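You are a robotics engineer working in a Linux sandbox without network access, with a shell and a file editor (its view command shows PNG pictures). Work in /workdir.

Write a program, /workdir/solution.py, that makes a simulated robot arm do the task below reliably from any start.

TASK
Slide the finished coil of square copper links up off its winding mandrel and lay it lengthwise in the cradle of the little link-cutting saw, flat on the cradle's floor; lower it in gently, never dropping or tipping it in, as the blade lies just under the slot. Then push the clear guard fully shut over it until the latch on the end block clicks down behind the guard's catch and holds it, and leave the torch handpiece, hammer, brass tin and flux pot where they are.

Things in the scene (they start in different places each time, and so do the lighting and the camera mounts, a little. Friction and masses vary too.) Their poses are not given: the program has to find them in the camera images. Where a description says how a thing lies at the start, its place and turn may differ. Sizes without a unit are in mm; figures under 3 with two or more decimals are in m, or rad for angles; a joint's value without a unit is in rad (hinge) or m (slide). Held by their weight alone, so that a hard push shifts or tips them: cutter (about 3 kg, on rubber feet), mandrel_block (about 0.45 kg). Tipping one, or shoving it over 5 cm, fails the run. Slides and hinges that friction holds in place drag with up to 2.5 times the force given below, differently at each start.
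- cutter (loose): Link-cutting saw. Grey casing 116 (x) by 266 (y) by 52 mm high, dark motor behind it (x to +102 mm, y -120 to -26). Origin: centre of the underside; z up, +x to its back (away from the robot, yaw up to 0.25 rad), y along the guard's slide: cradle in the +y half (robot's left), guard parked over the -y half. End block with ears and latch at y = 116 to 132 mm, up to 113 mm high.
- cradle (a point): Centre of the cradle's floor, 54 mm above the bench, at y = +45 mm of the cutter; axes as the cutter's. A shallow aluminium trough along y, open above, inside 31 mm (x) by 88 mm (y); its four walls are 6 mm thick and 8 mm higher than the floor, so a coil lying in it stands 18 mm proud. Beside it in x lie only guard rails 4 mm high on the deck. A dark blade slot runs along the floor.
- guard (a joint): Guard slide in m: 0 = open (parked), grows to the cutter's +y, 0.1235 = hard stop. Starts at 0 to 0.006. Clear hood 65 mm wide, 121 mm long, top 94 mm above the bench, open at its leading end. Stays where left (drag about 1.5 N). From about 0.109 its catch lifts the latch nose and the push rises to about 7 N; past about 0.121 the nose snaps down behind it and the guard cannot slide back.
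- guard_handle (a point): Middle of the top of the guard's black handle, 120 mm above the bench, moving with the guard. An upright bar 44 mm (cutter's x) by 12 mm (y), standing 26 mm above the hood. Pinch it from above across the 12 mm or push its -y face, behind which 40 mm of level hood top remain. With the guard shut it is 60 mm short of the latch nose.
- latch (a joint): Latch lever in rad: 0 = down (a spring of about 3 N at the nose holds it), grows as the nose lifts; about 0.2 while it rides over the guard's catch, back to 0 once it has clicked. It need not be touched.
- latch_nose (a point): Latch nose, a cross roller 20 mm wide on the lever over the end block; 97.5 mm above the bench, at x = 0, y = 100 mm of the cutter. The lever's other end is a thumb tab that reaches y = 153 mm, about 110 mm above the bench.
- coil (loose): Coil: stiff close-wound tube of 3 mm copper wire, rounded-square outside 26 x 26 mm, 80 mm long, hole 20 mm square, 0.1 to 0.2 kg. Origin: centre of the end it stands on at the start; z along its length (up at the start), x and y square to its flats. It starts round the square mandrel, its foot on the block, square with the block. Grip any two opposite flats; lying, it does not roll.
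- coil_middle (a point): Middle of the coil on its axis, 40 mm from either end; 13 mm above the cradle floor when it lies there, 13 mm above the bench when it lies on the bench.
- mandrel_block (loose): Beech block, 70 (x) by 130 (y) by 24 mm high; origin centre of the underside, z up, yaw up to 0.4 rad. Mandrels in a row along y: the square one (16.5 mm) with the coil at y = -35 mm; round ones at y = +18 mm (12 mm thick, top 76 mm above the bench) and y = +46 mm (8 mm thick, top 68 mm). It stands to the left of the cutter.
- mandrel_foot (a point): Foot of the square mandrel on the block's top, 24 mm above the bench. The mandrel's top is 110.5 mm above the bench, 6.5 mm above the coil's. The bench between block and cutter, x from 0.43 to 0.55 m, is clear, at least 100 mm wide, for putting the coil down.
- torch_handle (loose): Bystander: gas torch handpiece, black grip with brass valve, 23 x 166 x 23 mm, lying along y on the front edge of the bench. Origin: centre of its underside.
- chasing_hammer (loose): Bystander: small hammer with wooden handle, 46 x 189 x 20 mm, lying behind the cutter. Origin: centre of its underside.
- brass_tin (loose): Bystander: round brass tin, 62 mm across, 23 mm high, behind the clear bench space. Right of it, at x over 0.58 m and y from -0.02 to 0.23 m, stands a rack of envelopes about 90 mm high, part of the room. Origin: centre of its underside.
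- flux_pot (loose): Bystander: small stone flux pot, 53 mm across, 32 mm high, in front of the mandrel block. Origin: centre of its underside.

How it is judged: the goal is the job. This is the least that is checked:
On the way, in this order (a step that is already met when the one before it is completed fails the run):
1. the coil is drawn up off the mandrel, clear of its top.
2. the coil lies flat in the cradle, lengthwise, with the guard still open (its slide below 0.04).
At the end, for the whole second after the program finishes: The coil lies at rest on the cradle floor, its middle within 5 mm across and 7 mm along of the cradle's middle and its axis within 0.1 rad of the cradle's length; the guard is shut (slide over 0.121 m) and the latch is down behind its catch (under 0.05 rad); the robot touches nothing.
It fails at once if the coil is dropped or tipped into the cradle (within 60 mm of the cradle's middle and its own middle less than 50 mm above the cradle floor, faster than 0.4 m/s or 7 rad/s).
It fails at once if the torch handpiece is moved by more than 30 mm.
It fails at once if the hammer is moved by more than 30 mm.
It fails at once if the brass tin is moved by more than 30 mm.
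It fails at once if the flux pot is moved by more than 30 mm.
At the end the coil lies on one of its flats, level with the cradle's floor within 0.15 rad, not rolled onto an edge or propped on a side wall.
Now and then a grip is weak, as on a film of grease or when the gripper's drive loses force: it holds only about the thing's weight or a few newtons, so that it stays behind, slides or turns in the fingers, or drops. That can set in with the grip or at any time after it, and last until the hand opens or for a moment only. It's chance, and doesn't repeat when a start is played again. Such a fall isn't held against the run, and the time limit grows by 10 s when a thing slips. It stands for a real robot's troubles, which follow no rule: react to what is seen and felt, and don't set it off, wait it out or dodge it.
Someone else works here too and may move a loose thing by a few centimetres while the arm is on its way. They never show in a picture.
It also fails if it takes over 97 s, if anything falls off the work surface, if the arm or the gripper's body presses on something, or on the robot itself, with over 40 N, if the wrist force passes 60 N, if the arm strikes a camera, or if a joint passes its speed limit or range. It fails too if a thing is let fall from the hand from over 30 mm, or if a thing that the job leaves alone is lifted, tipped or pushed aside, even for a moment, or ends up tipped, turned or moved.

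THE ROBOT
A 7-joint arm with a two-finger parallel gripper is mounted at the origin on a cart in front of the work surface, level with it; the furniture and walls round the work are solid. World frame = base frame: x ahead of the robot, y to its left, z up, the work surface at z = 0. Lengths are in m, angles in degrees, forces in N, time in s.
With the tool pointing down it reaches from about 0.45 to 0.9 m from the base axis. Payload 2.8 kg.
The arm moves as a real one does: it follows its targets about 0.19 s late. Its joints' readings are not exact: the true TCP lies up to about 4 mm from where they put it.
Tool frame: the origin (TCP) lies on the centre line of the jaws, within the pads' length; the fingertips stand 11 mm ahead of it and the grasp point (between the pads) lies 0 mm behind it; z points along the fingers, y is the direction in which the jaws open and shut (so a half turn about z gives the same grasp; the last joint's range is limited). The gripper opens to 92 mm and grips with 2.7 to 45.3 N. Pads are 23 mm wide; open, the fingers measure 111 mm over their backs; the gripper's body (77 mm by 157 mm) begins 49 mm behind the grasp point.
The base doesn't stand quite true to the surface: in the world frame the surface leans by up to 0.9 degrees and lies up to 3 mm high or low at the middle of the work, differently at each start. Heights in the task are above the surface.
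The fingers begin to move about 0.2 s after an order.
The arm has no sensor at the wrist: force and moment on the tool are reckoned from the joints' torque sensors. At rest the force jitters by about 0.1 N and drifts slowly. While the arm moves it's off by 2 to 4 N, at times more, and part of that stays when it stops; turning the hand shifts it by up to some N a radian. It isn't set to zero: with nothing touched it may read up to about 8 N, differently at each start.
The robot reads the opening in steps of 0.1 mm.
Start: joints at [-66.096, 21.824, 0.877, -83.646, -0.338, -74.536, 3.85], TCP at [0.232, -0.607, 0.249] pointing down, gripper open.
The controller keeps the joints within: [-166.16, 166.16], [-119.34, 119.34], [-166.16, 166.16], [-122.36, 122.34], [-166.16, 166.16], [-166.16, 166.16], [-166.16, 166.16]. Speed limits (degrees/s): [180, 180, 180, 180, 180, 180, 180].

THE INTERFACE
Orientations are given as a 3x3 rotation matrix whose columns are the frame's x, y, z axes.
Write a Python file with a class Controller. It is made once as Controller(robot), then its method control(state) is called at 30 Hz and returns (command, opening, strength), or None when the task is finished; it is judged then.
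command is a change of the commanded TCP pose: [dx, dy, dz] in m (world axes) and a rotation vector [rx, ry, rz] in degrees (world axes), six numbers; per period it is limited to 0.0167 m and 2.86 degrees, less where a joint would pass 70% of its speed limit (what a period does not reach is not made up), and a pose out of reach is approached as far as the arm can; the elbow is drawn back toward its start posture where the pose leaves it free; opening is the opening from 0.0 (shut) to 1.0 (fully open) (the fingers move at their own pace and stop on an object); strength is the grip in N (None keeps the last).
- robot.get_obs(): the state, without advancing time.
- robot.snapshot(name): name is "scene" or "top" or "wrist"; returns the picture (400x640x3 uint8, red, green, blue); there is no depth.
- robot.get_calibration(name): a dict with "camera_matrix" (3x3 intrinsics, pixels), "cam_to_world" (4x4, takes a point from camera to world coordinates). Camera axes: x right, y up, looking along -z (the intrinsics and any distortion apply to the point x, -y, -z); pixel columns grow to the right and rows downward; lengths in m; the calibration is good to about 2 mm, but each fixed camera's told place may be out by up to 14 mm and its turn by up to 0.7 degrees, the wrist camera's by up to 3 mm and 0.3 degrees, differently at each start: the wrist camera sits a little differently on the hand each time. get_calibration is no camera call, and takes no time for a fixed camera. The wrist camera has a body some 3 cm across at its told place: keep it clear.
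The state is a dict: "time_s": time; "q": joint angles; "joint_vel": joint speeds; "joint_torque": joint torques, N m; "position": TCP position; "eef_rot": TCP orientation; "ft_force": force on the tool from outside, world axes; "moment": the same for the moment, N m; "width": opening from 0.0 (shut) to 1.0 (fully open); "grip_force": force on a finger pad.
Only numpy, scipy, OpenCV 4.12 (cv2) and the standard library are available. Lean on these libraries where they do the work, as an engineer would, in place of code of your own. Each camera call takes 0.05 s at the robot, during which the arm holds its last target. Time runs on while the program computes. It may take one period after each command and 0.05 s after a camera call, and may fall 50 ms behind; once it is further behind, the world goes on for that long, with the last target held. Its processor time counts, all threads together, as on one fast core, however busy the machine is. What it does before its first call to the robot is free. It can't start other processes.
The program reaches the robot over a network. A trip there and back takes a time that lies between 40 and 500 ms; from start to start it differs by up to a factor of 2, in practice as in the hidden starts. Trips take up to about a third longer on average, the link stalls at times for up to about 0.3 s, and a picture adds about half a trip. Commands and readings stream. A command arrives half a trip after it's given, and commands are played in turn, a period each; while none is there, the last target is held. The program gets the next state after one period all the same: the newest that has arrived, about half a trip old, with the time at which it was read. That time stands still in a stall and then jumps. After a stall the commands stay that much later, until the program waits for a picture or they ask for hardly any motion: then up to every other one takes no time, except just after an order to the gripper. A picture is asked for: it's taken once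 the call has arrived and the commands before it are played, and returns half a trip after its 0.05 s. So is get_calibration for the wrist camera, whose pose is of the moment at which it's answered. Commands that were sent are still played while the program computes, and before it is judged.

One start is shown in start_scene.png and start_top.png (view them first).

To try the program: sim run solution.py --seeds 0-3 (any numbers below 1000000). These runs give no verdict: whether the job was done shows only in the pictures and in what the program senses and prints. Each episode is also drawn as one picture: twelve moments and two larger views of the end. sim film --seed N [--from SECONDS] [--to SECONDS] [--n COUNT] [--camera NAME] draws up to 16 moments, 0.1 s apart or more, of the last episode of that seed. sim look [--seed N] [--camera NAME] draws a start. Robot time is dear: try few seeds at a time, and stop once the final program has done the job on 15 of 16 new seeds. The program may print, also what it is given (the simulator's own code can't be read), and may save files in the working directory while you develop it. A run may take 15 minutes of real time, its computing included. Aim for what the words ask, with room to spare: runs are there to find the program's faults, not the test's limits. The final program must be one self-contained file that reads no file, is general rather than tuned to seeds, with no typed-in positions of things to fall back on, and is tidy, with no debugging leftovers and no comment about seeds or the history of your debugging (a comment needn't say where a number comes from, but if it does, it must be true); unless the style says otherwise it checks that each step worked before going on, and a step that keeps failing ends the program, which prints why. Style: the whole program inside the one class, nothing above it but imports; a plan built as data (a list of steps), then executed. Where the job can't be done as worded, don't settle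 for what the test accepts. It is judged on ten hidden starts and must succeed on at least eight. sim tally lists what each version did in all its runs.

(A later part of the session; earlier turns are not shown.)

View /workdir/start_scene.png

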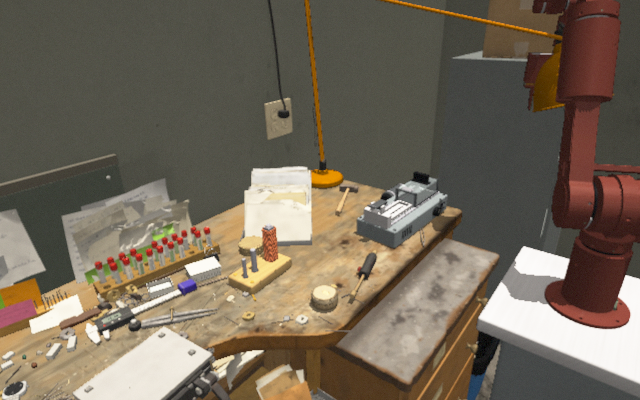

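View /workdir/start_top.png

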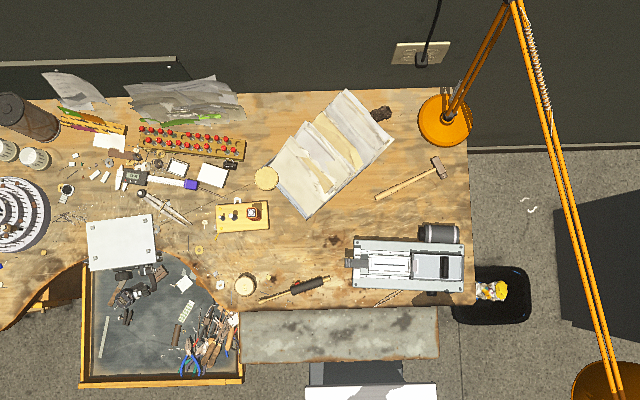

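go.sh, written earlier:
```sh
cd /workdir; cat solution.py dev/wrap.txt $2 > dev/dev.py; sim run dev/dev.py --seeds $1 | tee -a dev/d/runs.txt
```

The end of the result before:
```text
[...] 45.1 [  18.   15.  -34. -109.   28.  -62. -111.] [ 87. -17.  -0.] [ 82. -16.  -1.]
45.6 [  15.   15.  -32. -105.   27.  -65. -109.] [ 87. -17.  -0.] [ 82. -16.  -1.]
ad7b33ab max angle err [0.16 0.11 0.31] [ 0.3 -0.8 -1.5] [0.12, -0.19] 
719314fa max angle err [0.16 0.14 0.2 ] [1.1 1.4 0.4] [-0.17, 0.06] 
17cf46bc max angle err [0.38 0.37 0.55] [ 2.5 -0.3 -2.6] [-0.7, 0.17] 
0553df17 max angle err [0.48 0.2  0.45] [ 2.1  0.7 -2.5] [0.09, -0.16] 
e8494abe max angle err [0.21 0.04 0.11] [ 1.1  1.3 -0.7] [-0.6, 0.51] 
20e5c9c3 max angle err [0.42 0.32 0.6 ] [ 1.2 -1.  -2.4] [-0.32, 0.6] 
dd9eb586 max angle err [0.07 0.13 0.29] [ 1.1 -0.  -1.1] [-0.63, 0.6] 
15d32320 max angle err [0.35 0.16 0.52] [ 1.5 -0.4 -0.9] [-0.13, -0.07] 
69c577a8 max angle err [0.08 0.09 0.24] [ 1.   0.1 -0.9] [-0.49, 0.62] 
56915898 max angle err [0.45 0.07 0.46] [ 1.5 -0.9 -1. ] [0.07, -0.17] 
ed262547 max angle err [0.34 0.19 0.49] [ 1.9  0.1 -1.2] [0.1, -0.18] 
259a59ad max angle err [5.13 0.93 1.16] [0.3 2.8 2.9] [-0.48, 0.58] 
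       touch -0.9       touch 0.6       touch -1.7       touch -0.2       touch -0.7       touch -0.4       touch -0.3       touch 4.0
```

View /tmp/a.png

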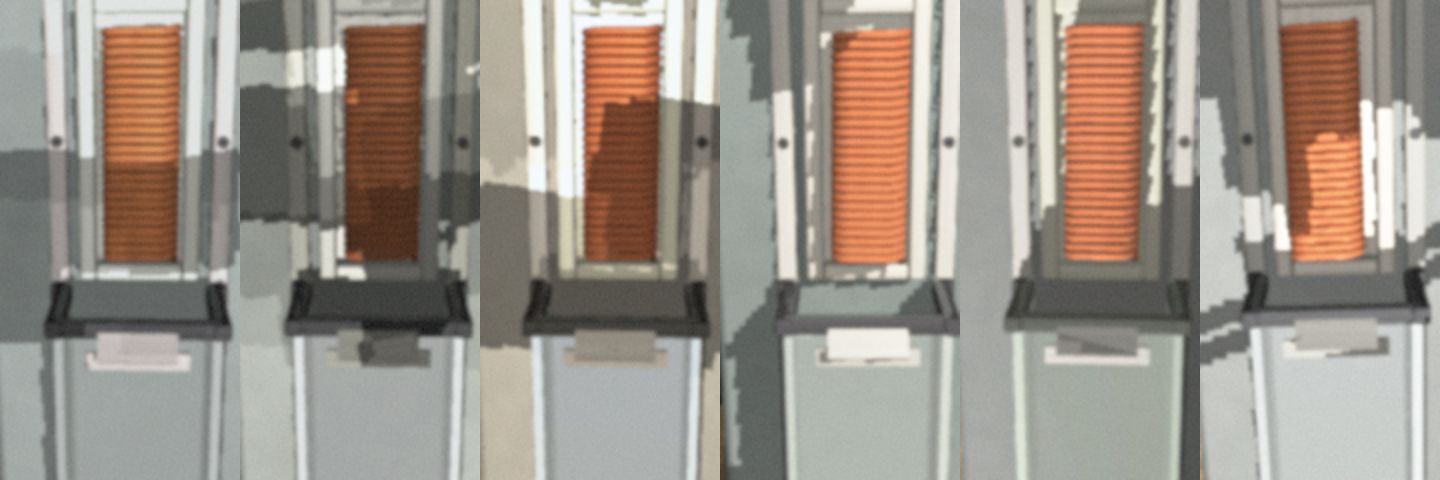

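```bash
cd /workdir && cat > dev/t11.py <<'EOF'
import pickle,cv2,numpy as np,sys,glob,warnings
warnings.simplefilter('ignore')
sys.path.insert(0,'.')
from solution import Controller as C
c=C.__new__(C)
ims=[]
for key in '0553df17 e8494abe 20e5c9c3 dd9eb586 15d32320 69c577a8 56915898 ed262547 259a59ad'.split():
    L,V=pickle.load(open('dev/d/r_%s.pkl'%key,'rb'))
    print(key,end=' ')
    for v in V:
        if 'lying' in v['step']:
            view=C.View(v['img'].astype('f4'),v['K'],v['cam'],v['hand'],v['free'])
            c.saw=v['saw'];c.off_mandrel=True
            a=c.fit_outline([view],v['coil'],(0.01,0.01,0.005,0,0,0.2),(20,10,5,3));r=c.fit_ribs(view,a)
            print('| prior %.1f outl %.1f'%(v['coil'][2,3]*1e3,a[2,3]*1e3),'ribs',None if r is None else '%.1f %.2f'%(r[2,3]*1e3,r[2,0]),end=' ')
            if key=='ed262547': ims.append(v['img'])
    print()
cv2.imwrite('/tmp/a.png',np.hstack(ims)[...,::-1])
EOF
python3 dev/t11.py; grep "carry coil" dev/d/runs.txt | tail -10 | sed 's/.*tcp/tcp/'
```

View /tmp/a.png

```text
0553df17 | prior 8.8 outl 2.7 ribs 8.1 0.00 | prior 8.1 outl 3.5 ribs 8.0 0.00 
e8494abe | prior 13.0 outl 7.9 ribs 15.8 0.00 | prior 15.8 outl 10.4 ribs 15.8 0.00 | prior 15.7 outl 7.5 ribs 16.0 0.00 | prior 16.0 outl 10.4 ribs 15.8 0.00 
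20e5c9c3 | prior 11.3 outl 4.1 ribs 11.6 0.00 | prior 11.6 outl 6.2 ribs 11.3 0.00 
dd9eb586 | prior 14.1 outl 8.5 ribs 15.5 0.00 | prior 15.5 outl 10.4 ribs 15.7 0.00 
15d32320 | prior 13.0 outl 7.6 ribs 13.5 0.00 | prior 13.5 outl 8.6 ribs 13.8 0.00 
69c577a8 | prior 10.9 outl 4.8 ribs 12.2 0.00 | prior 12.2 outl 6.4 ribs 11.8 0.00 
56915898 | prior 8.0 outl 3.7 ribs 7.0 0.00 | prior 7.0 outl 4.3 ribs 8.0 0.00 
ed262547 | prior 11.7 outl 4.3 ribs 10.4 0.00 | prior 10.4 outl 6.3 ribs 18.3 0.09 
259a59ad | prior 13.7 outl 7.7 ribs 16.0 0.00 | prior 16.0 outl 9.5 ribs 15.2 0.00 | prior 17.6 outl 11.8 ribs 16.7 0.00 | prior 16.7 outl 12.5 ribs 16.0 0.00 
tcp/coil 0.2 0.0 10.8 0.0 -5.7 0.0 w 25.8
tcp/coil -0.1 0.0 9.7 0.0 0.0 0.0 w 25.8
tcp/coil 0.1 0.0 9.7 0.0 0.0 0.0 w 26.0
tcp/coil -0.0 0.0 9.7 0.0 0.0 0.0 w 26.0
tcp/coil -0.2 0.0 10.8 0.0 -5.7 0.0 w 25.8
tcp/coil 0.0 0.0 10.0 0.0 0.0 0.0 w 26.0
tcp/coil 6.1 0.0 16.8 0.0 -5.2 0.0 w 25.5
tcp/coil 0.5 0.0 12.7 0.0 -17.2 0.0 w 27.5
```

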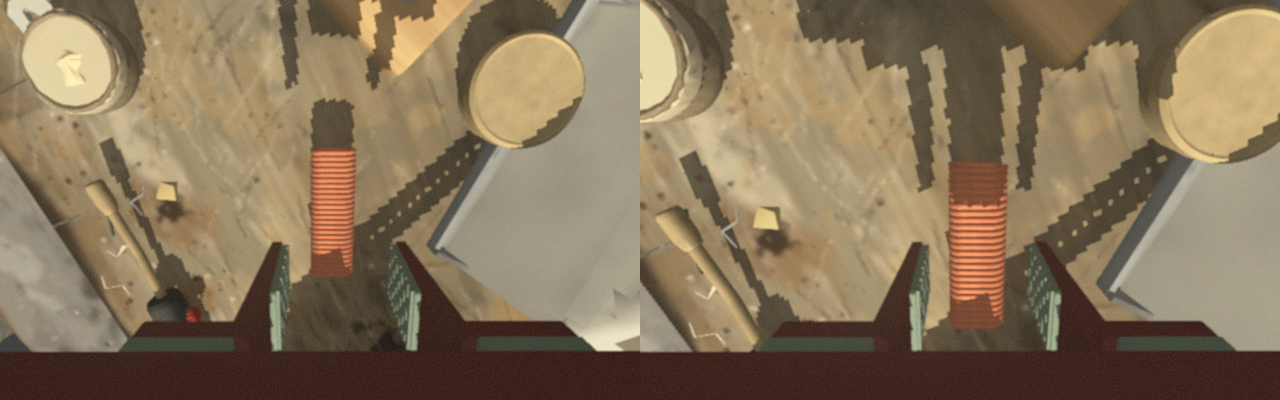

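```bash
cd /workdir && cat > dev/t12.py <<'EOF'
import pickle,cv2,numpy as np,sys,glob,warnings
warnings.simplefilter('ignore')
src=open('solution.py').read().replace("        strength, pitch, scale = max(options)\n","        strength, pitch, scale = max(options)\n        z=[o for o in options if o[1]==0][0];b=max(o for o in options if o[1]!=0);LOG.append((round(b[0]/z[0]*1.06,2),round(b[1],2)))\n")
LOG=[];ns={'LOG':LOG};exec(src,ns);C=ns['Controller']
c=C.__new__(C)
for key in 'ad7b33ab 719314fa 17cf46bc 0553df17 e8494abe 20e5c9c3 dd9eb586 15d32320 69c577a8 56915898 ed262547 259a59ad'.split():
    L,V=pickle.load(open('dev/d/r_%s.pkl'%key,'rb'))
    print(key,end=' ')
    for v in V[1:]:
        view=C.View(v['img'].astype('f4'),v['K'],v['cam'],v['hand'],v['free'])
        c.saw=v['saw'];c.off_mandrel=True;LOG.clear()
        if 'lying' in v['step']: c.fit_lying(view,v['coil'],(20,10,5,3))
        elif v['held'] is not None: c.held=v['held'];c.fit_held(view)
        elif 'seat' in v['step']: c.guard_pushed=False;c.update_saw(view);c.fit_lying(view,c.seat(),(10,5))
        if LOG: print(v['step'][:3],'%.2f/%.2f'%LOG[-1],end=' | ')
    print()
EOF
python3 dev/t12.py
```

```text
ad7b33ab dra 1.00/-0.03 | lay 1.00/-0.02 | gri 1.00/-0.02 | gri 1.00/-0.02 | car 1.00/0.02 | low 1.00/-0.02 | che 1.00/-0.02 | 
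719314fa dra 1.00/0.02 | lay 1.00/0.02 | gri 1.00/-0.02 | gri 1.00/0.02 | car 1.00/0.02 | low 1.00/0.02 | che 1.01/0.04 | 
17cf46bc dra 1.02/-0.04 | lay 1.00/-0.02 | gri 1.00/-0.02 | gri 1.00/0.02 | car 1.01/0.02 | low 1.01/0.03 | che 1.00/-0.02 | 
0553df17 dra 1.05/-0.06 | lay 1.07/-0.08 | gri 1.00/-0.02 | gri 1.00/-0.02 | car 1.00/0.02 | low 1.00/0.02 | che 1.01/0.04 | 
e8494abe dra 1.00/0.02 | lay 1.00/0.02 | gri 1.00/0.02 | gri 1.00/0.02 | gri 1.00/0.02 | gri 1.00/0.02 | car 1.00/0.02 | low 1.00/0.02 | che 1.00/0.02 | 
20e5c9c3 dra 1.00/0.02 | lay 1.00/-0.02 | gri 1.00/-0.02 | gri 1.00/-0.02 | car 1.00/-0.02 | low 1.00/-0.02 | che 1.00/0.02 | 
dd9eb586 dra 1.00/0.02 | lay 1.00/-0.02 | gri 1.00/0.03 | gri 1.01/0.03 | car 1.01/0.03 | low 1.01/0.03 | che 1.00/-0.02 | 
15d32320 dra 1.00/0.03 | lay 1.00/-0.02 | gri 1.00/-0.02 | gri 1.00/-0.02 | car 1.00/-0.02 | low 1.00/0.02 | che 1.00/-0.02 | 
69c577a8 dra 1.00/0.02 | lay 1.00/0.02 | gri 1.00/0.02 | gri 1.00/0.02 | car 1.00/0.02 | low 1.00/0.02 | che 1.00/0.03 | 
56915898 dra 1.01/0.03 | lay 1.00/0.02 | gri 1.00/-0.02 | gri 1.02/0.04 | car 1.01/0.03 | low 1.01/0.04 | che 1.00/0.02 | 
ed262547 dra 1.00/0.02 | gri 1.00/-0.03 | gri 1.06/-0.09 | car 1.06/0.09 | low 1.00/0.02 | che 1.00/0.02 | 
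259a59ad dra 1.01/0.02 | lay 1.00/0.02 | gri 1.00/-0.02 | gri 1.00/0.02 | gri 1.00/0.02 | gri 1.00/-0.02 | car 1.00/0.02 | car 1.00/0.03 | low 1.00/0.02 | che 1.00/0.02 |
```

```bash
cd /workdir && cat > /tmp/e.py <<'EOF'
from dev.ed import *
rep("(1.06 if pitch == 0 else 1.0)","(1.12 if pitch == 0 else 1.0)")
rep('''which tells them far better than its outline. Returns None if the turns do not show."""''',
'''which tells them far better than its outline. Shadows can mimic a slight pitch, so the given
        pitch is favoured. Returns None if the turns do not show."""''')
rep("        self.target[:3] = self.state[\"position\"]\n        hand, half = self.hand(), self.width() / 2\n",
    "        hand, half = self.hand(), self.width() / 2\n        self.target = self.to_angles(hand)\n")
rep('''        if np.linalg.norm(self.target[:3] - self.state["position"]) > 0.006:
''','''        left_out = self.target - self.to_angles(self.hand())
        if np.linalg.norm(left_out[:3]) > 0.006 or np.linalg.norm(left_out[3:]) > 0.03:
''')
rep("- 0.003 * coil[1, 0]","- 0.01 * coil[1, 0]")
rep("        if abs(width - 2 * self.COIL_HALF[1]) > 0.003 or","        if abs(width - 2 * self.COIL_HALF[1]) > 0.004 or")
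rep('''cradle's floor."""
        for roll in (0.0, -0.02''','''cradle's floor."""
        if self.width() > 2 * self.COIL_HALF[1] + 0.0006:
            raise self.Failure("its flats do not lie against the pads")
        for roll in (0.0, -0.02''')
rep("        if short > 0.0055:","        if short > self.LANDING_TOLERANCE:")
rep("if short < 0.0035 and","if short < self.LANDING_TOLERANCE and")
rep("    ARM_STIFFNESS = 4500.0\n","    ARM_STIFFNESS, LANDING_TOLERANCE = 4500.0, 0.003\n")
between("    def seated(self):","    def block_under",'''    def seated(self):
        """Whether the coil lies on the cradle's floor; propped on a wall it is off-centre and high."""
        coil = np.linalg.inv(self.seat()) @ self.coil
        offset = coil[:3, 3]
        return bool(np.all(np.abs(offset) < (0.006, 0.004, 0.005)) and abs(offset[1]) + offset[2] < 0.0037
                    and np.all(np.abs(coil[1:3, 0]) < 0.08))

''')
save()
EOF
PYTHONPATH=. python3 /tmp/e.py; sed -i 's/^c=C.__new__(C);rng/c=C.__new__(C);c.state={"width":.026\/.092};rng/' dev/t9.py; python3 dev/t9.py; bash dev/go.sh 21 dev/dropB.txt; sed "s/+1.2/+2.0/g" dev/dropB.txt > dev/dropC.txt; bash dev/go.sh 22 dev/dropC.txt
```

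```text
('direct', (array([0., 0.]), 14, 12)) 0.028543949127197266
('direct', (array([17.,  8.]), 24, 23))
Counter({'direct': 103, 'relay': 3, 'nograsp': 2})
seed 21: ran (76.74 s, 1.57 s of it while the program computed)
  peaks (forces smoothed over 0.04 s; joint_speed as a share of its limit): {'wrist_N': 27.03, 'joint_speed': 0.34}
  printed:
    key 259a59ad
    5.6 find saw  saw 463.9 -112.7 0.4 -3.4 -0.1 0.0
    8.6 find coil  coil 512.3 250.1 62.4 79.9 90.0 0.0
    14.1 grip standing coil  coil 511.9 250.6 64.8 79.9 90.0 0.0 tcp/coil -20.0 0.0 7.5 0.0 -25.8 0.0 w 26.0
    16.5 draw coil up  tcp/coil -19.0 0.0 6.9 0.0 -25.8 0.0 w 26.0
       touch 4.0
    24.2 lay coil on bench  coil 472.0 161.0 13.7 90.0 0.0 0.0
    28.6 grip lying coil  coil 472.6 159.2 14.8 89.8 0.0 0.0 tcp/coil 0.0 0.0 10.3 0.0 0.0 0.0 w 25.8
       (test drop) 473.8 133.2 161.5 89.6 -0.1 179.7
    30.5 s: could not carry the coil to the saw: it slipped out of the fingers
    33.1 find coil  coil 382.4 74.0 16.8 -91.5 0.0 0.0
    38.0 grip lying coil  coil 382.7 75.6 17.9 88.0 0.0 0.0 tcp/coil -0.0 0.0 12.7 0.0 17.2 0.0 w 26.7
    38.0 s: could not carry the coil to the saw: its flats do not lie against the pads
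       touch 5.4
    48.1 find coil  coil 474.0 162.2 14.6 -88.8 0.0 0.0
    52.9 grip lying coil  coil 473.1 162.6 14.7 91.3 0.0 0.0 tcp/coil 0.0 0.0 10.3 0.0 0.0 0.0 w 25.8
    56.4 carry coil to saw  saw 463.2 -112.8 0.5 -3.5 -0.1 0.0 tcp/coil 3.0 0.0 10.0 0.0 0.0 0.0 w 25.8
       touch 0.6
    61.1 lower coil into cradle  coil/saw 0.7 45.0 67.6 89.9 0.0 -0.1
    63.0 check coil's seat  saw 463.7 -112.8 -0.2 -3.3 -0.1 0.0 coil/saw -0.9 47.9 69.7 90.0 0.0 0.1
    73.7 push guard shut  saw 463.7 -112.8 -0.2 -3.3 -0.1 0.0
    75.2 check latch  saw 463.8 -113.7 1.7 -3.6 -0.1 0.0 slide 123.8
    75.2 s: the coil is in the cradle and the guard is latched.
    agree [24, 12, 10, 8, 15]
seed 21 drawn, picture: /workdir/pics/film_35_21.png
1 run
seed 22: ran (86.74 s, 1.54 s of it while the program computed)
  peaks (forces smoothed over 0.04 s; joint_speed as a share of its limit): {'wrist_N': 25.86, 'joint_speed': 0.49}
  printed:
    key 5ac0c73f
    6.3 find saw  saw 441.0 -119.7 -1.5 4.7 0.0 -1.7
    11.2 find coil  coil 479.7 292.5 55.3 75.6 90.0 0.0
    17.2 grip standing coil  coil 479.0 293.7 60.7 75.6 90.0 0.0 tcp/coil -20.0 0.0 7.5 0.0 -25.8 0.0 w 26.1
    19.8 draw coil up  tcp/coil -19.1 0.0 5.6 0.0 -25.8 0.0 w 26.1
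       touch -0.5
    28.0 lay coil on bench  coil 472.0 194.7 10.3 90.0 0.0 0.0
    32.8 grip lying coil  coil 471.5 197.4 10.9 90.7 0.0 0.0 tcp/coil 0.0 0.0 11.9 0.0 -11.5 0.0 w 25.8
       (test drop) 454.3 52.2 156.3 93.0 -10.5 179.9
    35.6 s: could not carry the coil to the saw: it slipped out of the fingers
    39.0 find coil  coil 585.9 -7.5 11.2 -56.8 0.0 0.0
    44.7 grip lying coil  coil 584.6 -8.1 9.9 123.9 0.0 0.0 tcp/coil 0.0 0.0 12.7 0.0 -17.2 0.0 w 26.7
    44.7 s: could not carry the coil to the saw: its flats do not lie against the pads
       touch 1.1
    56.3 find coil  coil 490.1 187.3 10.9 -89.8 0.0 0.0
    61.3 grip lying coil  coil 489.6 187.1 10.4 90.0 0.0 0.0 tcp/coil 0.0 0.0 11.9 0.0 -11.5 0.0 w 25.8
    65.2 carry coil to saw  saw 441.0 -120.2 -2.3 4.4 0.0 -1.7 tcp/coil 0.6 0.0 11.6 0.0 -11.5 0.0 w 25.8
       touch -0.2
    70.2 lower coil into cradle  coil/saw 0.1 45.1 66.8 89.9 -0.1 0.1
    72.3 check coil's seat  saw 441.2 -119.9 -1.7 4.4 0.0 -1.7 coil/saw 0.1 45.3 67.4 89.5 -1.7 0.0
    83.7 push guard shut  saw 441.2 -119.9 -1.7 4.4 0.0 -1.7
    85.2 check latch  saw 442.0 -118.3 -1.4 2.7 -0.0 -1.7 slide 123.3
    85.2 s: the coil is in the cradle and the guard is latched.
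    agree [25, 12, 10, 12, 16]
seed 22 drawn, picture: /workdir/pics/film_36_22.png
1 run
```

```bash
cd /workdir && python3 -m dev.f 259a59ad 18 24.5 6; python3 -m dev.v 259a59ad
```

View /tmp/a.png

```text
18.02 lay the coil [472.  142.1 149. ] [477.5 155.2 185.7] [-3.3 -0.  -0.4] 0 26.0 34.9
18.23 lay the coil [472.  142.1 118.6] [473.  140.1 170.2] [-3.8 -0.9 -1. ] 0 26.0 34.9
18.41 lay the coil [472.  142.1 105.7] [472.1 140.8 145.5] [-4.  -0.6 -1. ] 0 26.0 34.9
18.62 lay the coil [472.  142.1 105.6] [472.2 140.8 117.8] [-4.3  0.8 -1.3] 0 26.0 34.9
18.82 lay the coil [472.  142.1 105.6] [472.1 141.2 107.9] [-3.6  0.  -1.2] 0 26.0 34.9
19.02 lay the coil [472.  142.1 105.6] [472.  141.9 106. ] [-4.2 -0.7 -0.8] 0 26.0 34.9
19.52 lay the coil [471.9 146.6 105.4] [471.9 142.3 105.4] [-3.6 -0.4 -0.9] 0 26.0 34.9
19.72 lay the coil [472.  155.1  99.6] [471.7 142.8 105.1] [-3.5 -0.4 -0.5] 0 26.0 34.9
19.92 lay the coil [472.  156.2  84.8] [470.6 148.4 102.5] [-3.6 -0.8 -2. ] 0 26.0 34.9
20.11 lay the coil [472.  156.2  68.8] [472.2 156.7  95.3] [-5.3  0.7 -1.3] 0 26.0 34.9
20.31 lay the coil [472.  156.2  53.9] [472.6 158.1  80.9] [-4.1 -1.1 -1.9] 0 26.0 34.9
20.51 lay the coil [472.  156.2  48.1] [472.  157.   64.7] [-3.7  0.  -1.5] 0 26.0 34.9
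20.72 lay the coil [472.  154.5  47.5] [471.9 156.3  52.2] [-3.9 -0.  -1.6] 0 26.1 10.0
20.88 lay the coil [472.  149.3  41.2] [472.1 156.   49.1] [-4.  -0.3 -1.2] 0 26.1 10.0
21.12 lay the coil [472.  144.4  32.5] [472.6 153.6  46.3] [-4.   0.9  2.9] 0 26.1 10.0
21.32 lay the coil [472.  142.   26.8] [472.5 148.1  39.3] [-4.3 -0.4  1.9] 0 26.1 10.0
21.52 lay the coil [472.  141.8  25.7] [472.3 143.3  31.1] [-4.7  0.6  1.5] 0 26.1 10.0
21.72 lay the coil [472.  141.8  24.1] [472.3 141.4  27. ] [-4.5 -0.3  2.4] 0 26.1 10.0
21.92 lay the coil [472.  141.8  22.5] [472.3 141.2  25.3] [-4.4 -0.5  2.4] 0 26.1 10.0
22.12 lay the coil [472.3 141.2  24.4] [472.3 141.3  24.4] [-5.5 -1.   9.6] 0 26.1 10.0
22.30 lay the coil [472.3 141.2  24.4] [472.5 141.3  24.2] [-7.1 -1.4 13.8] 0 26.1 10.1
22.52 lay the coil [472.5 141.2  24.2] [472.5 141.2  24.3] [-5.7 -1.  12.2] 0 26.1 10.0
22.72 lay the coil [472.5 141.2  24.2] [472.5 141.3  24.2] [-5.2 -0.9 11.7] 0 26.1 10.0
22.91 lay the coil [472.5 141.2  24.9] [472.5 141.3  24.3] [-5.3 -0.9 12. ] 0 26.1 10.0
23.11 lay the coil [472.5 141.2  25.4] [472.4 141.3  24.2] [-5.4 -0.8 11.9] 27 26.1 10.0
23.32 lay the coil [472.5 141.2  25.4] [472.5 141.3  24.3] [-3.7 -0.6  8.2] 48 26.1 10.0
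23.51 lay the coil [472.5 141.2  25.4] [472.3 141.4  24. ] [-4.1  0.1 -0. ] 48 27.0 0.1
23.71 lay the coil [472.5 141.2  25.4] [471.6 141.4  23.9] [-4.1 -0.1 -0.4] 48 42.9 0.0
23.90 lay the coil [472.5 141.2  39.3] [471.5 141.3  24.3] [-4.   0.4  0.5] 48 47.9 0.0
24.11 lay the coil [472.5 141.3  69.1] [470.9 141.   27.3] [-4.7  0.1 -0.5] 48 47.9 0.0
24.32 grip the lyi [472.4 145.2  78.2] [472.5 140.3  50.4] [-4.4  0.3 -0.1] 42 47.9 0.0
```

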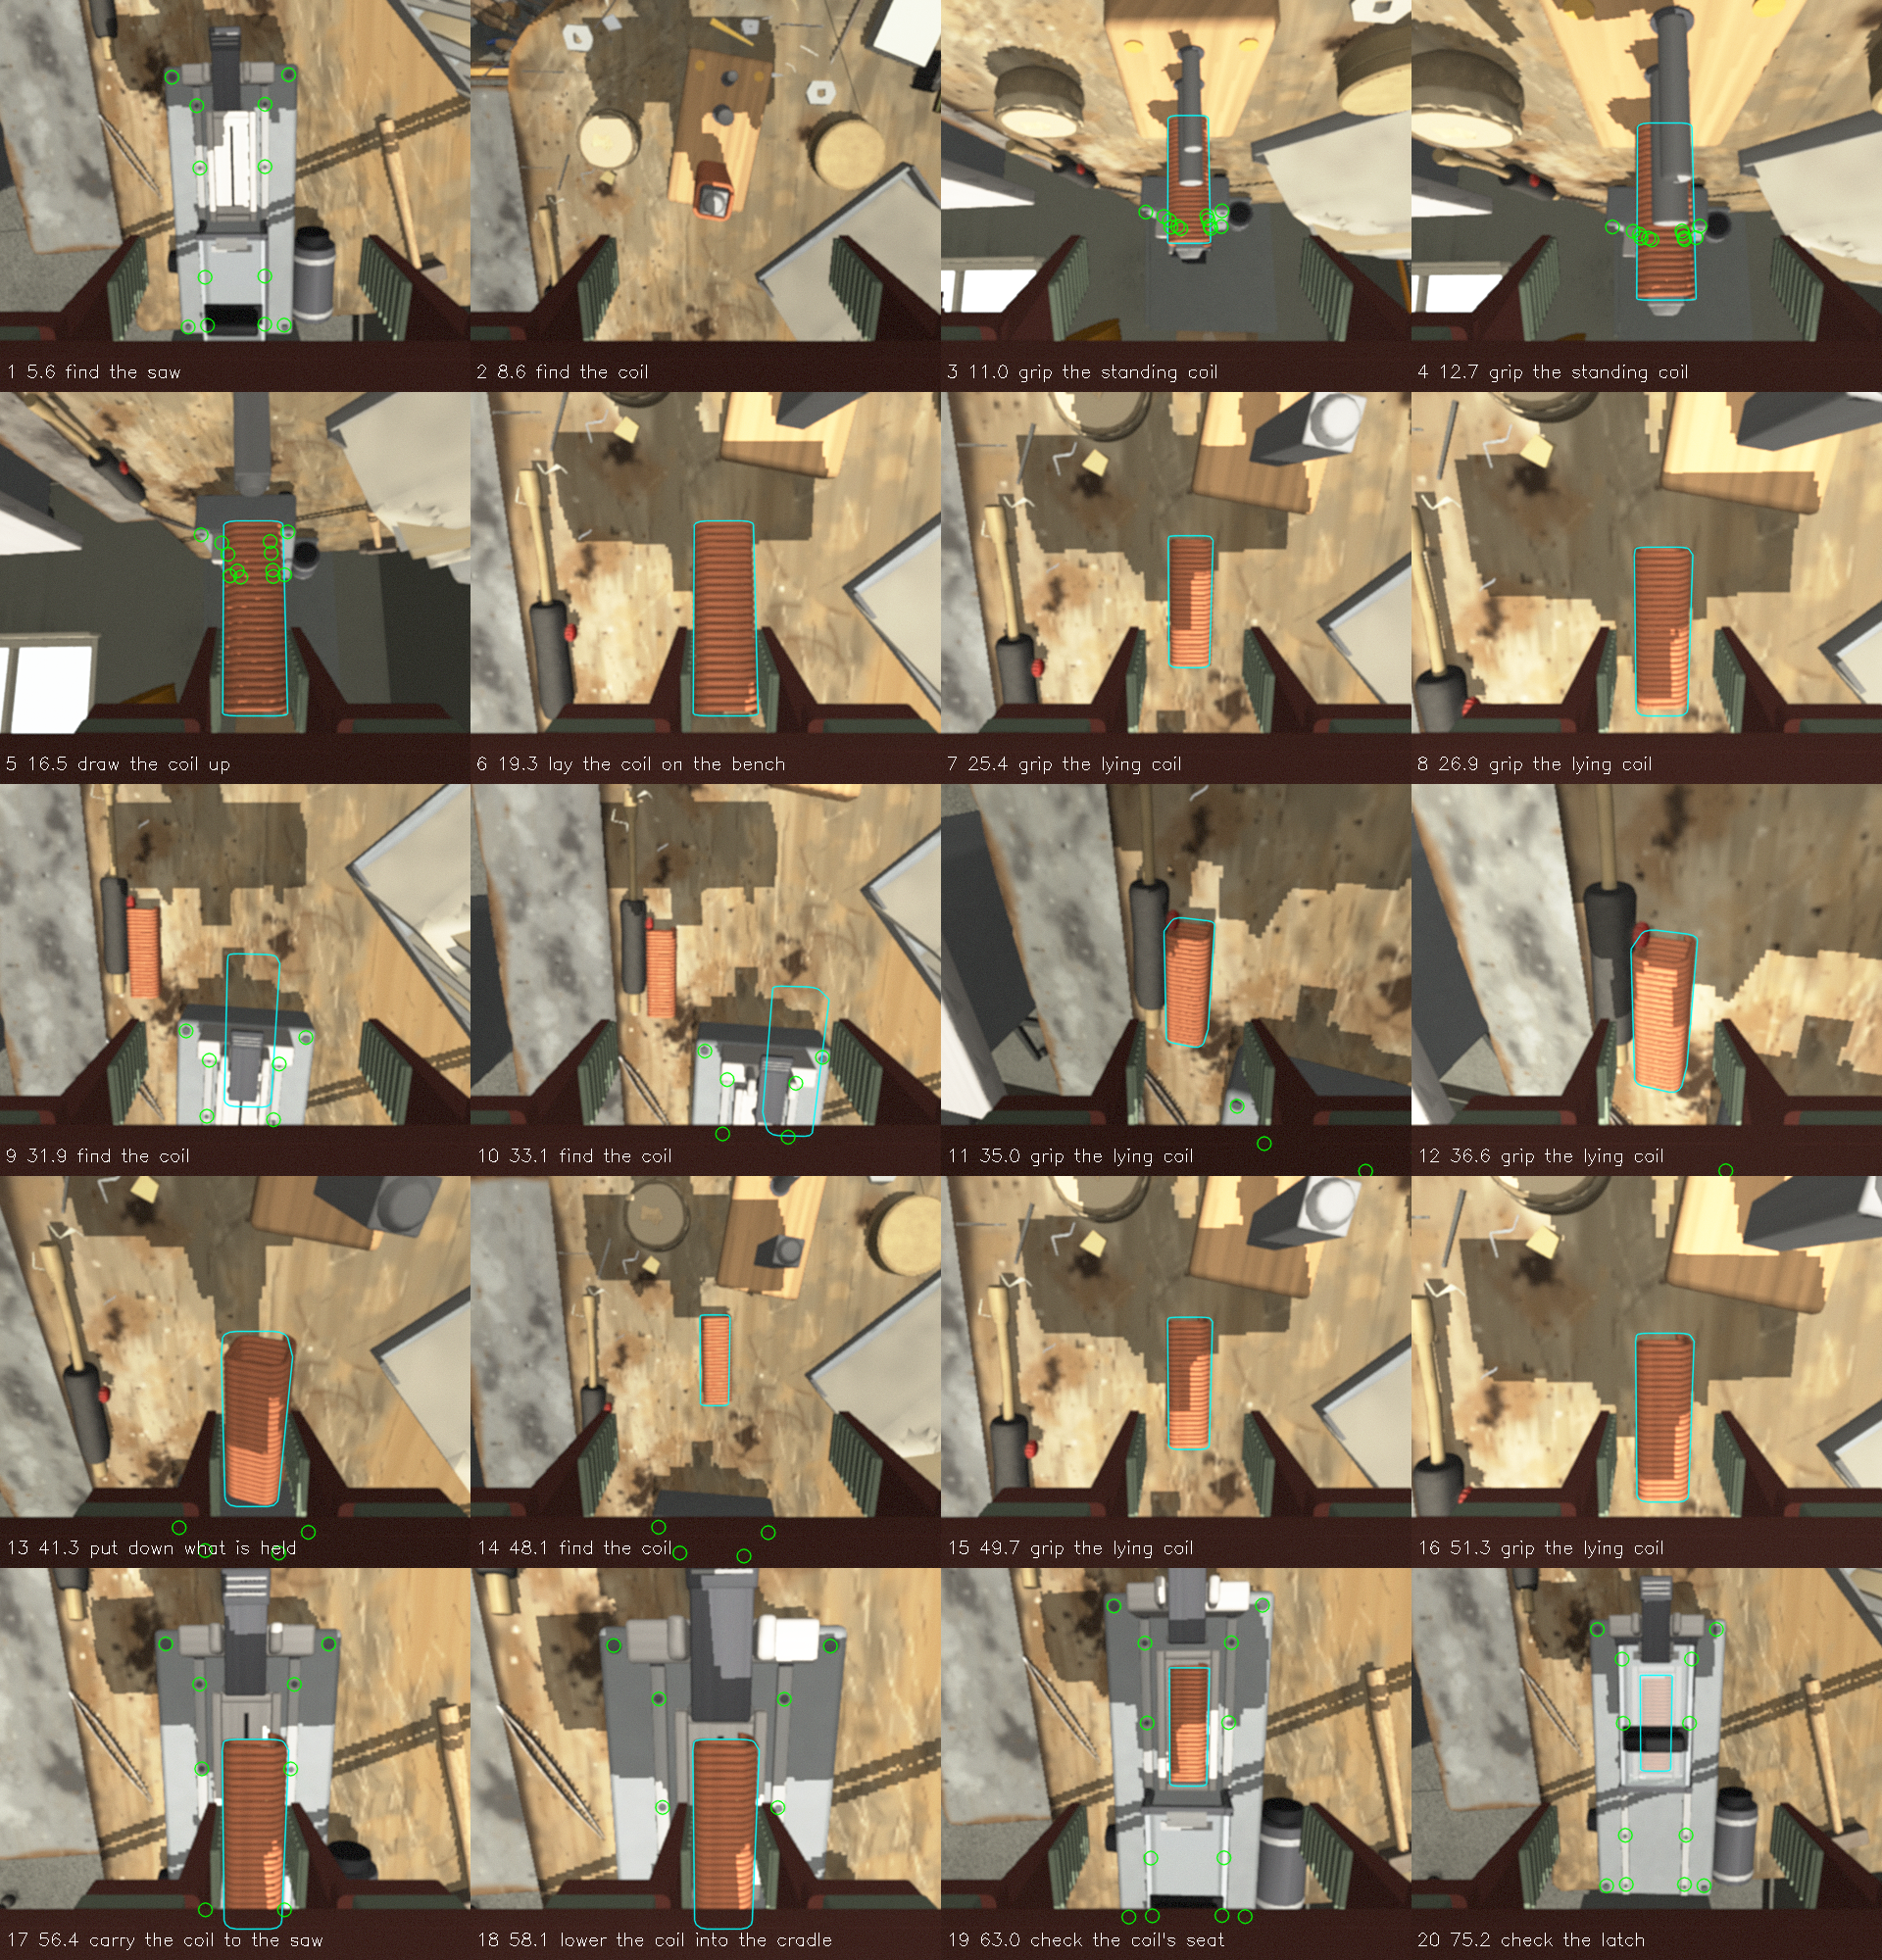

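```bash
cd /workdir && cat > /tmp/e.py <<'EOF'
from dev.ed import *
rep("offset[2] < 0.0037","offset[2] < 0.005")
rep('''        print(f"{self.state['time_s']:.1f} s: the coil is in the cradle and the guard is latched.")''',
'''        print(f"{self.state['time_s']:.1f} s: the coil is in the cradle and the guard is shut "
              f"at {self.slide * 1000:.1f} mm, past the latch.")''')
rep('''            fits += [self.fit_standing([view], upright, (12, 6, 3)), self.fit_lying(view, level, (12, 5))]
            leaning = [self.fit_lying(view, start, (12, 5)) for start in leaning if score(start) > 0.55]
            fits += [fit for fit in leaning if abs(fit[2, 0]) > 0.22]
''','''            fits.append(self.fit_standing([view], upright, (12, 6, 3)))
            if self.block is not None:   # when first seen, it stands on its mandrel
                leaning = [self.fit_lying(view, start, (12, 5)) for start in leaning if score(start) > 0.55]
                fits += [self.fit_lying(view, level, (12, 5))] + [fit for fit in leaning if abs(fit[2, 0]) > 0.22]
''')
rep('''        stands = np.array([thing[1:3, 3] for thing in (self.saw, self.block) if thing is not None])
        return np.interp(y, *stands.T)
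''','''        return np.interp(y, *np.transpose([self.saw[1:3, 3], self.block[1:3, 3]]))
''')
rep("        block_end = saw_end + 0.15 if self.block is None else (self.block @","        block_end = (self.block @")
between("        things = [(self.saw, self.SAW_BOXES)","        points = []\n        for pose, boxes",'''        things = ((self.saw, self.SAW_BOXES), (self.block, self.BLOCK_BOXES + (self.MANDREL_BOX,) * mandrel),
                  (self.pose(self.RACK_CORNER, self.RACK_YAW), (self.RACK_BOX,)))
''')
rep('''            yield from self.travel([self.at_height(arc[0], self.target[2]), self.shifted(arc[0], z=0.004)], speed=0.08)
''','''            yield from self.travel([self.at_height(arc[0], self.target[2]), self.shifted(arc[0], z=0.004)], 0.08)
''')
rep('''        yield from self.travel([pushing(slide, on_hood + 0.002), pushing(slide - 0.012, hover)], speed=0.06, limit=np.inf)
''','''        yield from self.travel([pushing(slide, on_hood + 0.002), pushing(slide - 0.012, hover)], 0.06, np.inf)
''')
rep('''        yield from self.travel([self.at_height(self.to_pose(self.target), self.state["position"][2] + 0.0012)], 0.02, np.inf)
''','''        eased = self.at_height(self.to_pose(self.target), self.state["position"][2] + 0.0012)
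        yield from self.travel([eased], speed=0.02, limit=np.inf)
''')
rep('''            if short < self.LANDING_TOLERANCE and (landed or self.state["ft_force"][2] - rest[2] > self.TOUCH_FORCE - 1):
''','''            pressing = self.state["ft_force"][2] - rest[2] > self.TOUCH_FORCE - 1
            if short < self.LANDING_TOLERANCE and (landed or pressing):
''')
rep('''        seen = self.fit_standing([view], self.coil, radii, turn=0) if self.standing() else self.fit_lying(view, self.coil, radii)
''','''        seen = (self.fit_standing([view], self.coil, radii, turn=0) if self.standing()
                else self.fit_lying(view, self.coil, radii))
''')
rep('''        for x, y, turn in product((-0.035, -0.018, 0.0, 0.018), np.arange(block_end - 0.04, saw_end + 0.045, -0.01)[:10],
                                  (-0.4, 0.0, 0.4)):
''','''        rows = np.arange(block_end - 0.04, saw_end + 0.045, -0.01)[:10]
        for x, y, turn in product((-0.035, -0.018, 0.0, 0.018), rows, (-0.4, 0.0, 0.4)):
''')
rep('''        return self.find_edges(self.mask_mandrels(view, coil), coil, np.array(points), np.array(normals), radius, self.copperness, 0.08)
''','''        view = self.mask_mandrels(view, coil)
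        return self.find_edges(view, coil, np.array(points), np.array(normals), radius, self.copperness, 0.08)
''')
save()
EOF
PYTHONPATH=. python3 /tmp/e.py; awk 'length>120{print FILENAME":"NR": "$0}' solution.py; python3 -m pyflakes solution.py 2>&1 | head; for n in $(grep -oE "\b[A-Z][A-Z_]{3,}\b" solution.py | sort -u) $(grep -oP "def \K\w+" solution.py|sort -u); do c=$(grep -ow $n solution.py | wc -l); [ $c -lt 2 ] && echo once $n; done; sim tally | tail -7
```

```text
solution.py:687:         parts += [list(product((-0.012, 0.0125), (side * half, side * (half + 0.06)), (-0.044, -0.06))) for side in (-1, 1)]
solution.py:772:             fit = least_squares(misses, change, args=(features,), loss="cauchy", f_scale=radius / 3, max_nfev=8, ftol=1e-3)
solution.py:793:             lambda pose, radius: [self.find_edges(view, pose, points, normals, radius, self.redness, 0.2)], (14, 8, 4, 3))
solution.py:826:         shade = self.rectify(view, view.image.mean(axis=2), plane, np.array([-0.018, first]), (144, 680), pitch).mean(axis=1)
solution.py:883:                         centre = place + np.array([moments["m10"], moments["m01"]]) / moments["m00"] - np.array(window) // 2
solution.py:904:         return np.array([(end, y, z) for end in (-self.OUTLINE_HALF_LENGTH, self.OUTLINE_HALF_LENGTH) for y, z in section])
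solution.py:921:             if 0.3 < place[0] < 0.75 and -0.27 < place[1] < 0.55 and 0.0004 < cv2.contourArea(outline) * scale ** 2 < 0.008:
solution.py:1023:             along = self.unproject(view, centre + (np.cos(length), np.sin(length)), 0.0) - self.unproject(view, centre, 0.0)
solution.py:1052:                       for swing, slide, sink in product(np.arange(-1.8, 0.7, 0.2), (-0.01, 0.0, 0.01, 0.02), (0.0, -0.005))]
once CHAIN_APPROX_SIMPLE
once MORPH_CLOSE
once MORPH_OPEN
once RETR_EXTERNAL
once TM_CCOEFF_NORMED
once WARP_INVERSE_MAP
once __init__
once control
version 13, dev/dev.py: 1 runs, on seeds 20; peak wrist force 2 N, highest fall 80 mm, largest shift of a thing to be left alone 0 mm
version 14, dev/dev.py: 1 runs, on seeds 21; peak wrist force 15 N, highest fall 106 mm, largest shift of a thing to be left alone 0 mm
version 15, dev/dev.py: 1 runs, on seeds 20; peak wrist force 26 N, highest fall 70 mm, largest shift of a thing to be left alone 0 mm
version 16, dev/dev.py: 1 runs, on seeds 21; peak wrist force 24 N, highest fall 104 mm, largest shift of a thing to be left alone 0 mm
version 17, dev/dev.py: 1 runs, on seeds 21; peak wrist force 27 N, highest fall 94 mm, largest shift of a thing to be left alone 5 mm
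version 18, dev/dev.py: 1 runs, on seeds 22; peak wrist force 26 N, highest fall 63 mm, largest shift of a thing to be left alone 0 mm
The program as it stands hasn't run.
```

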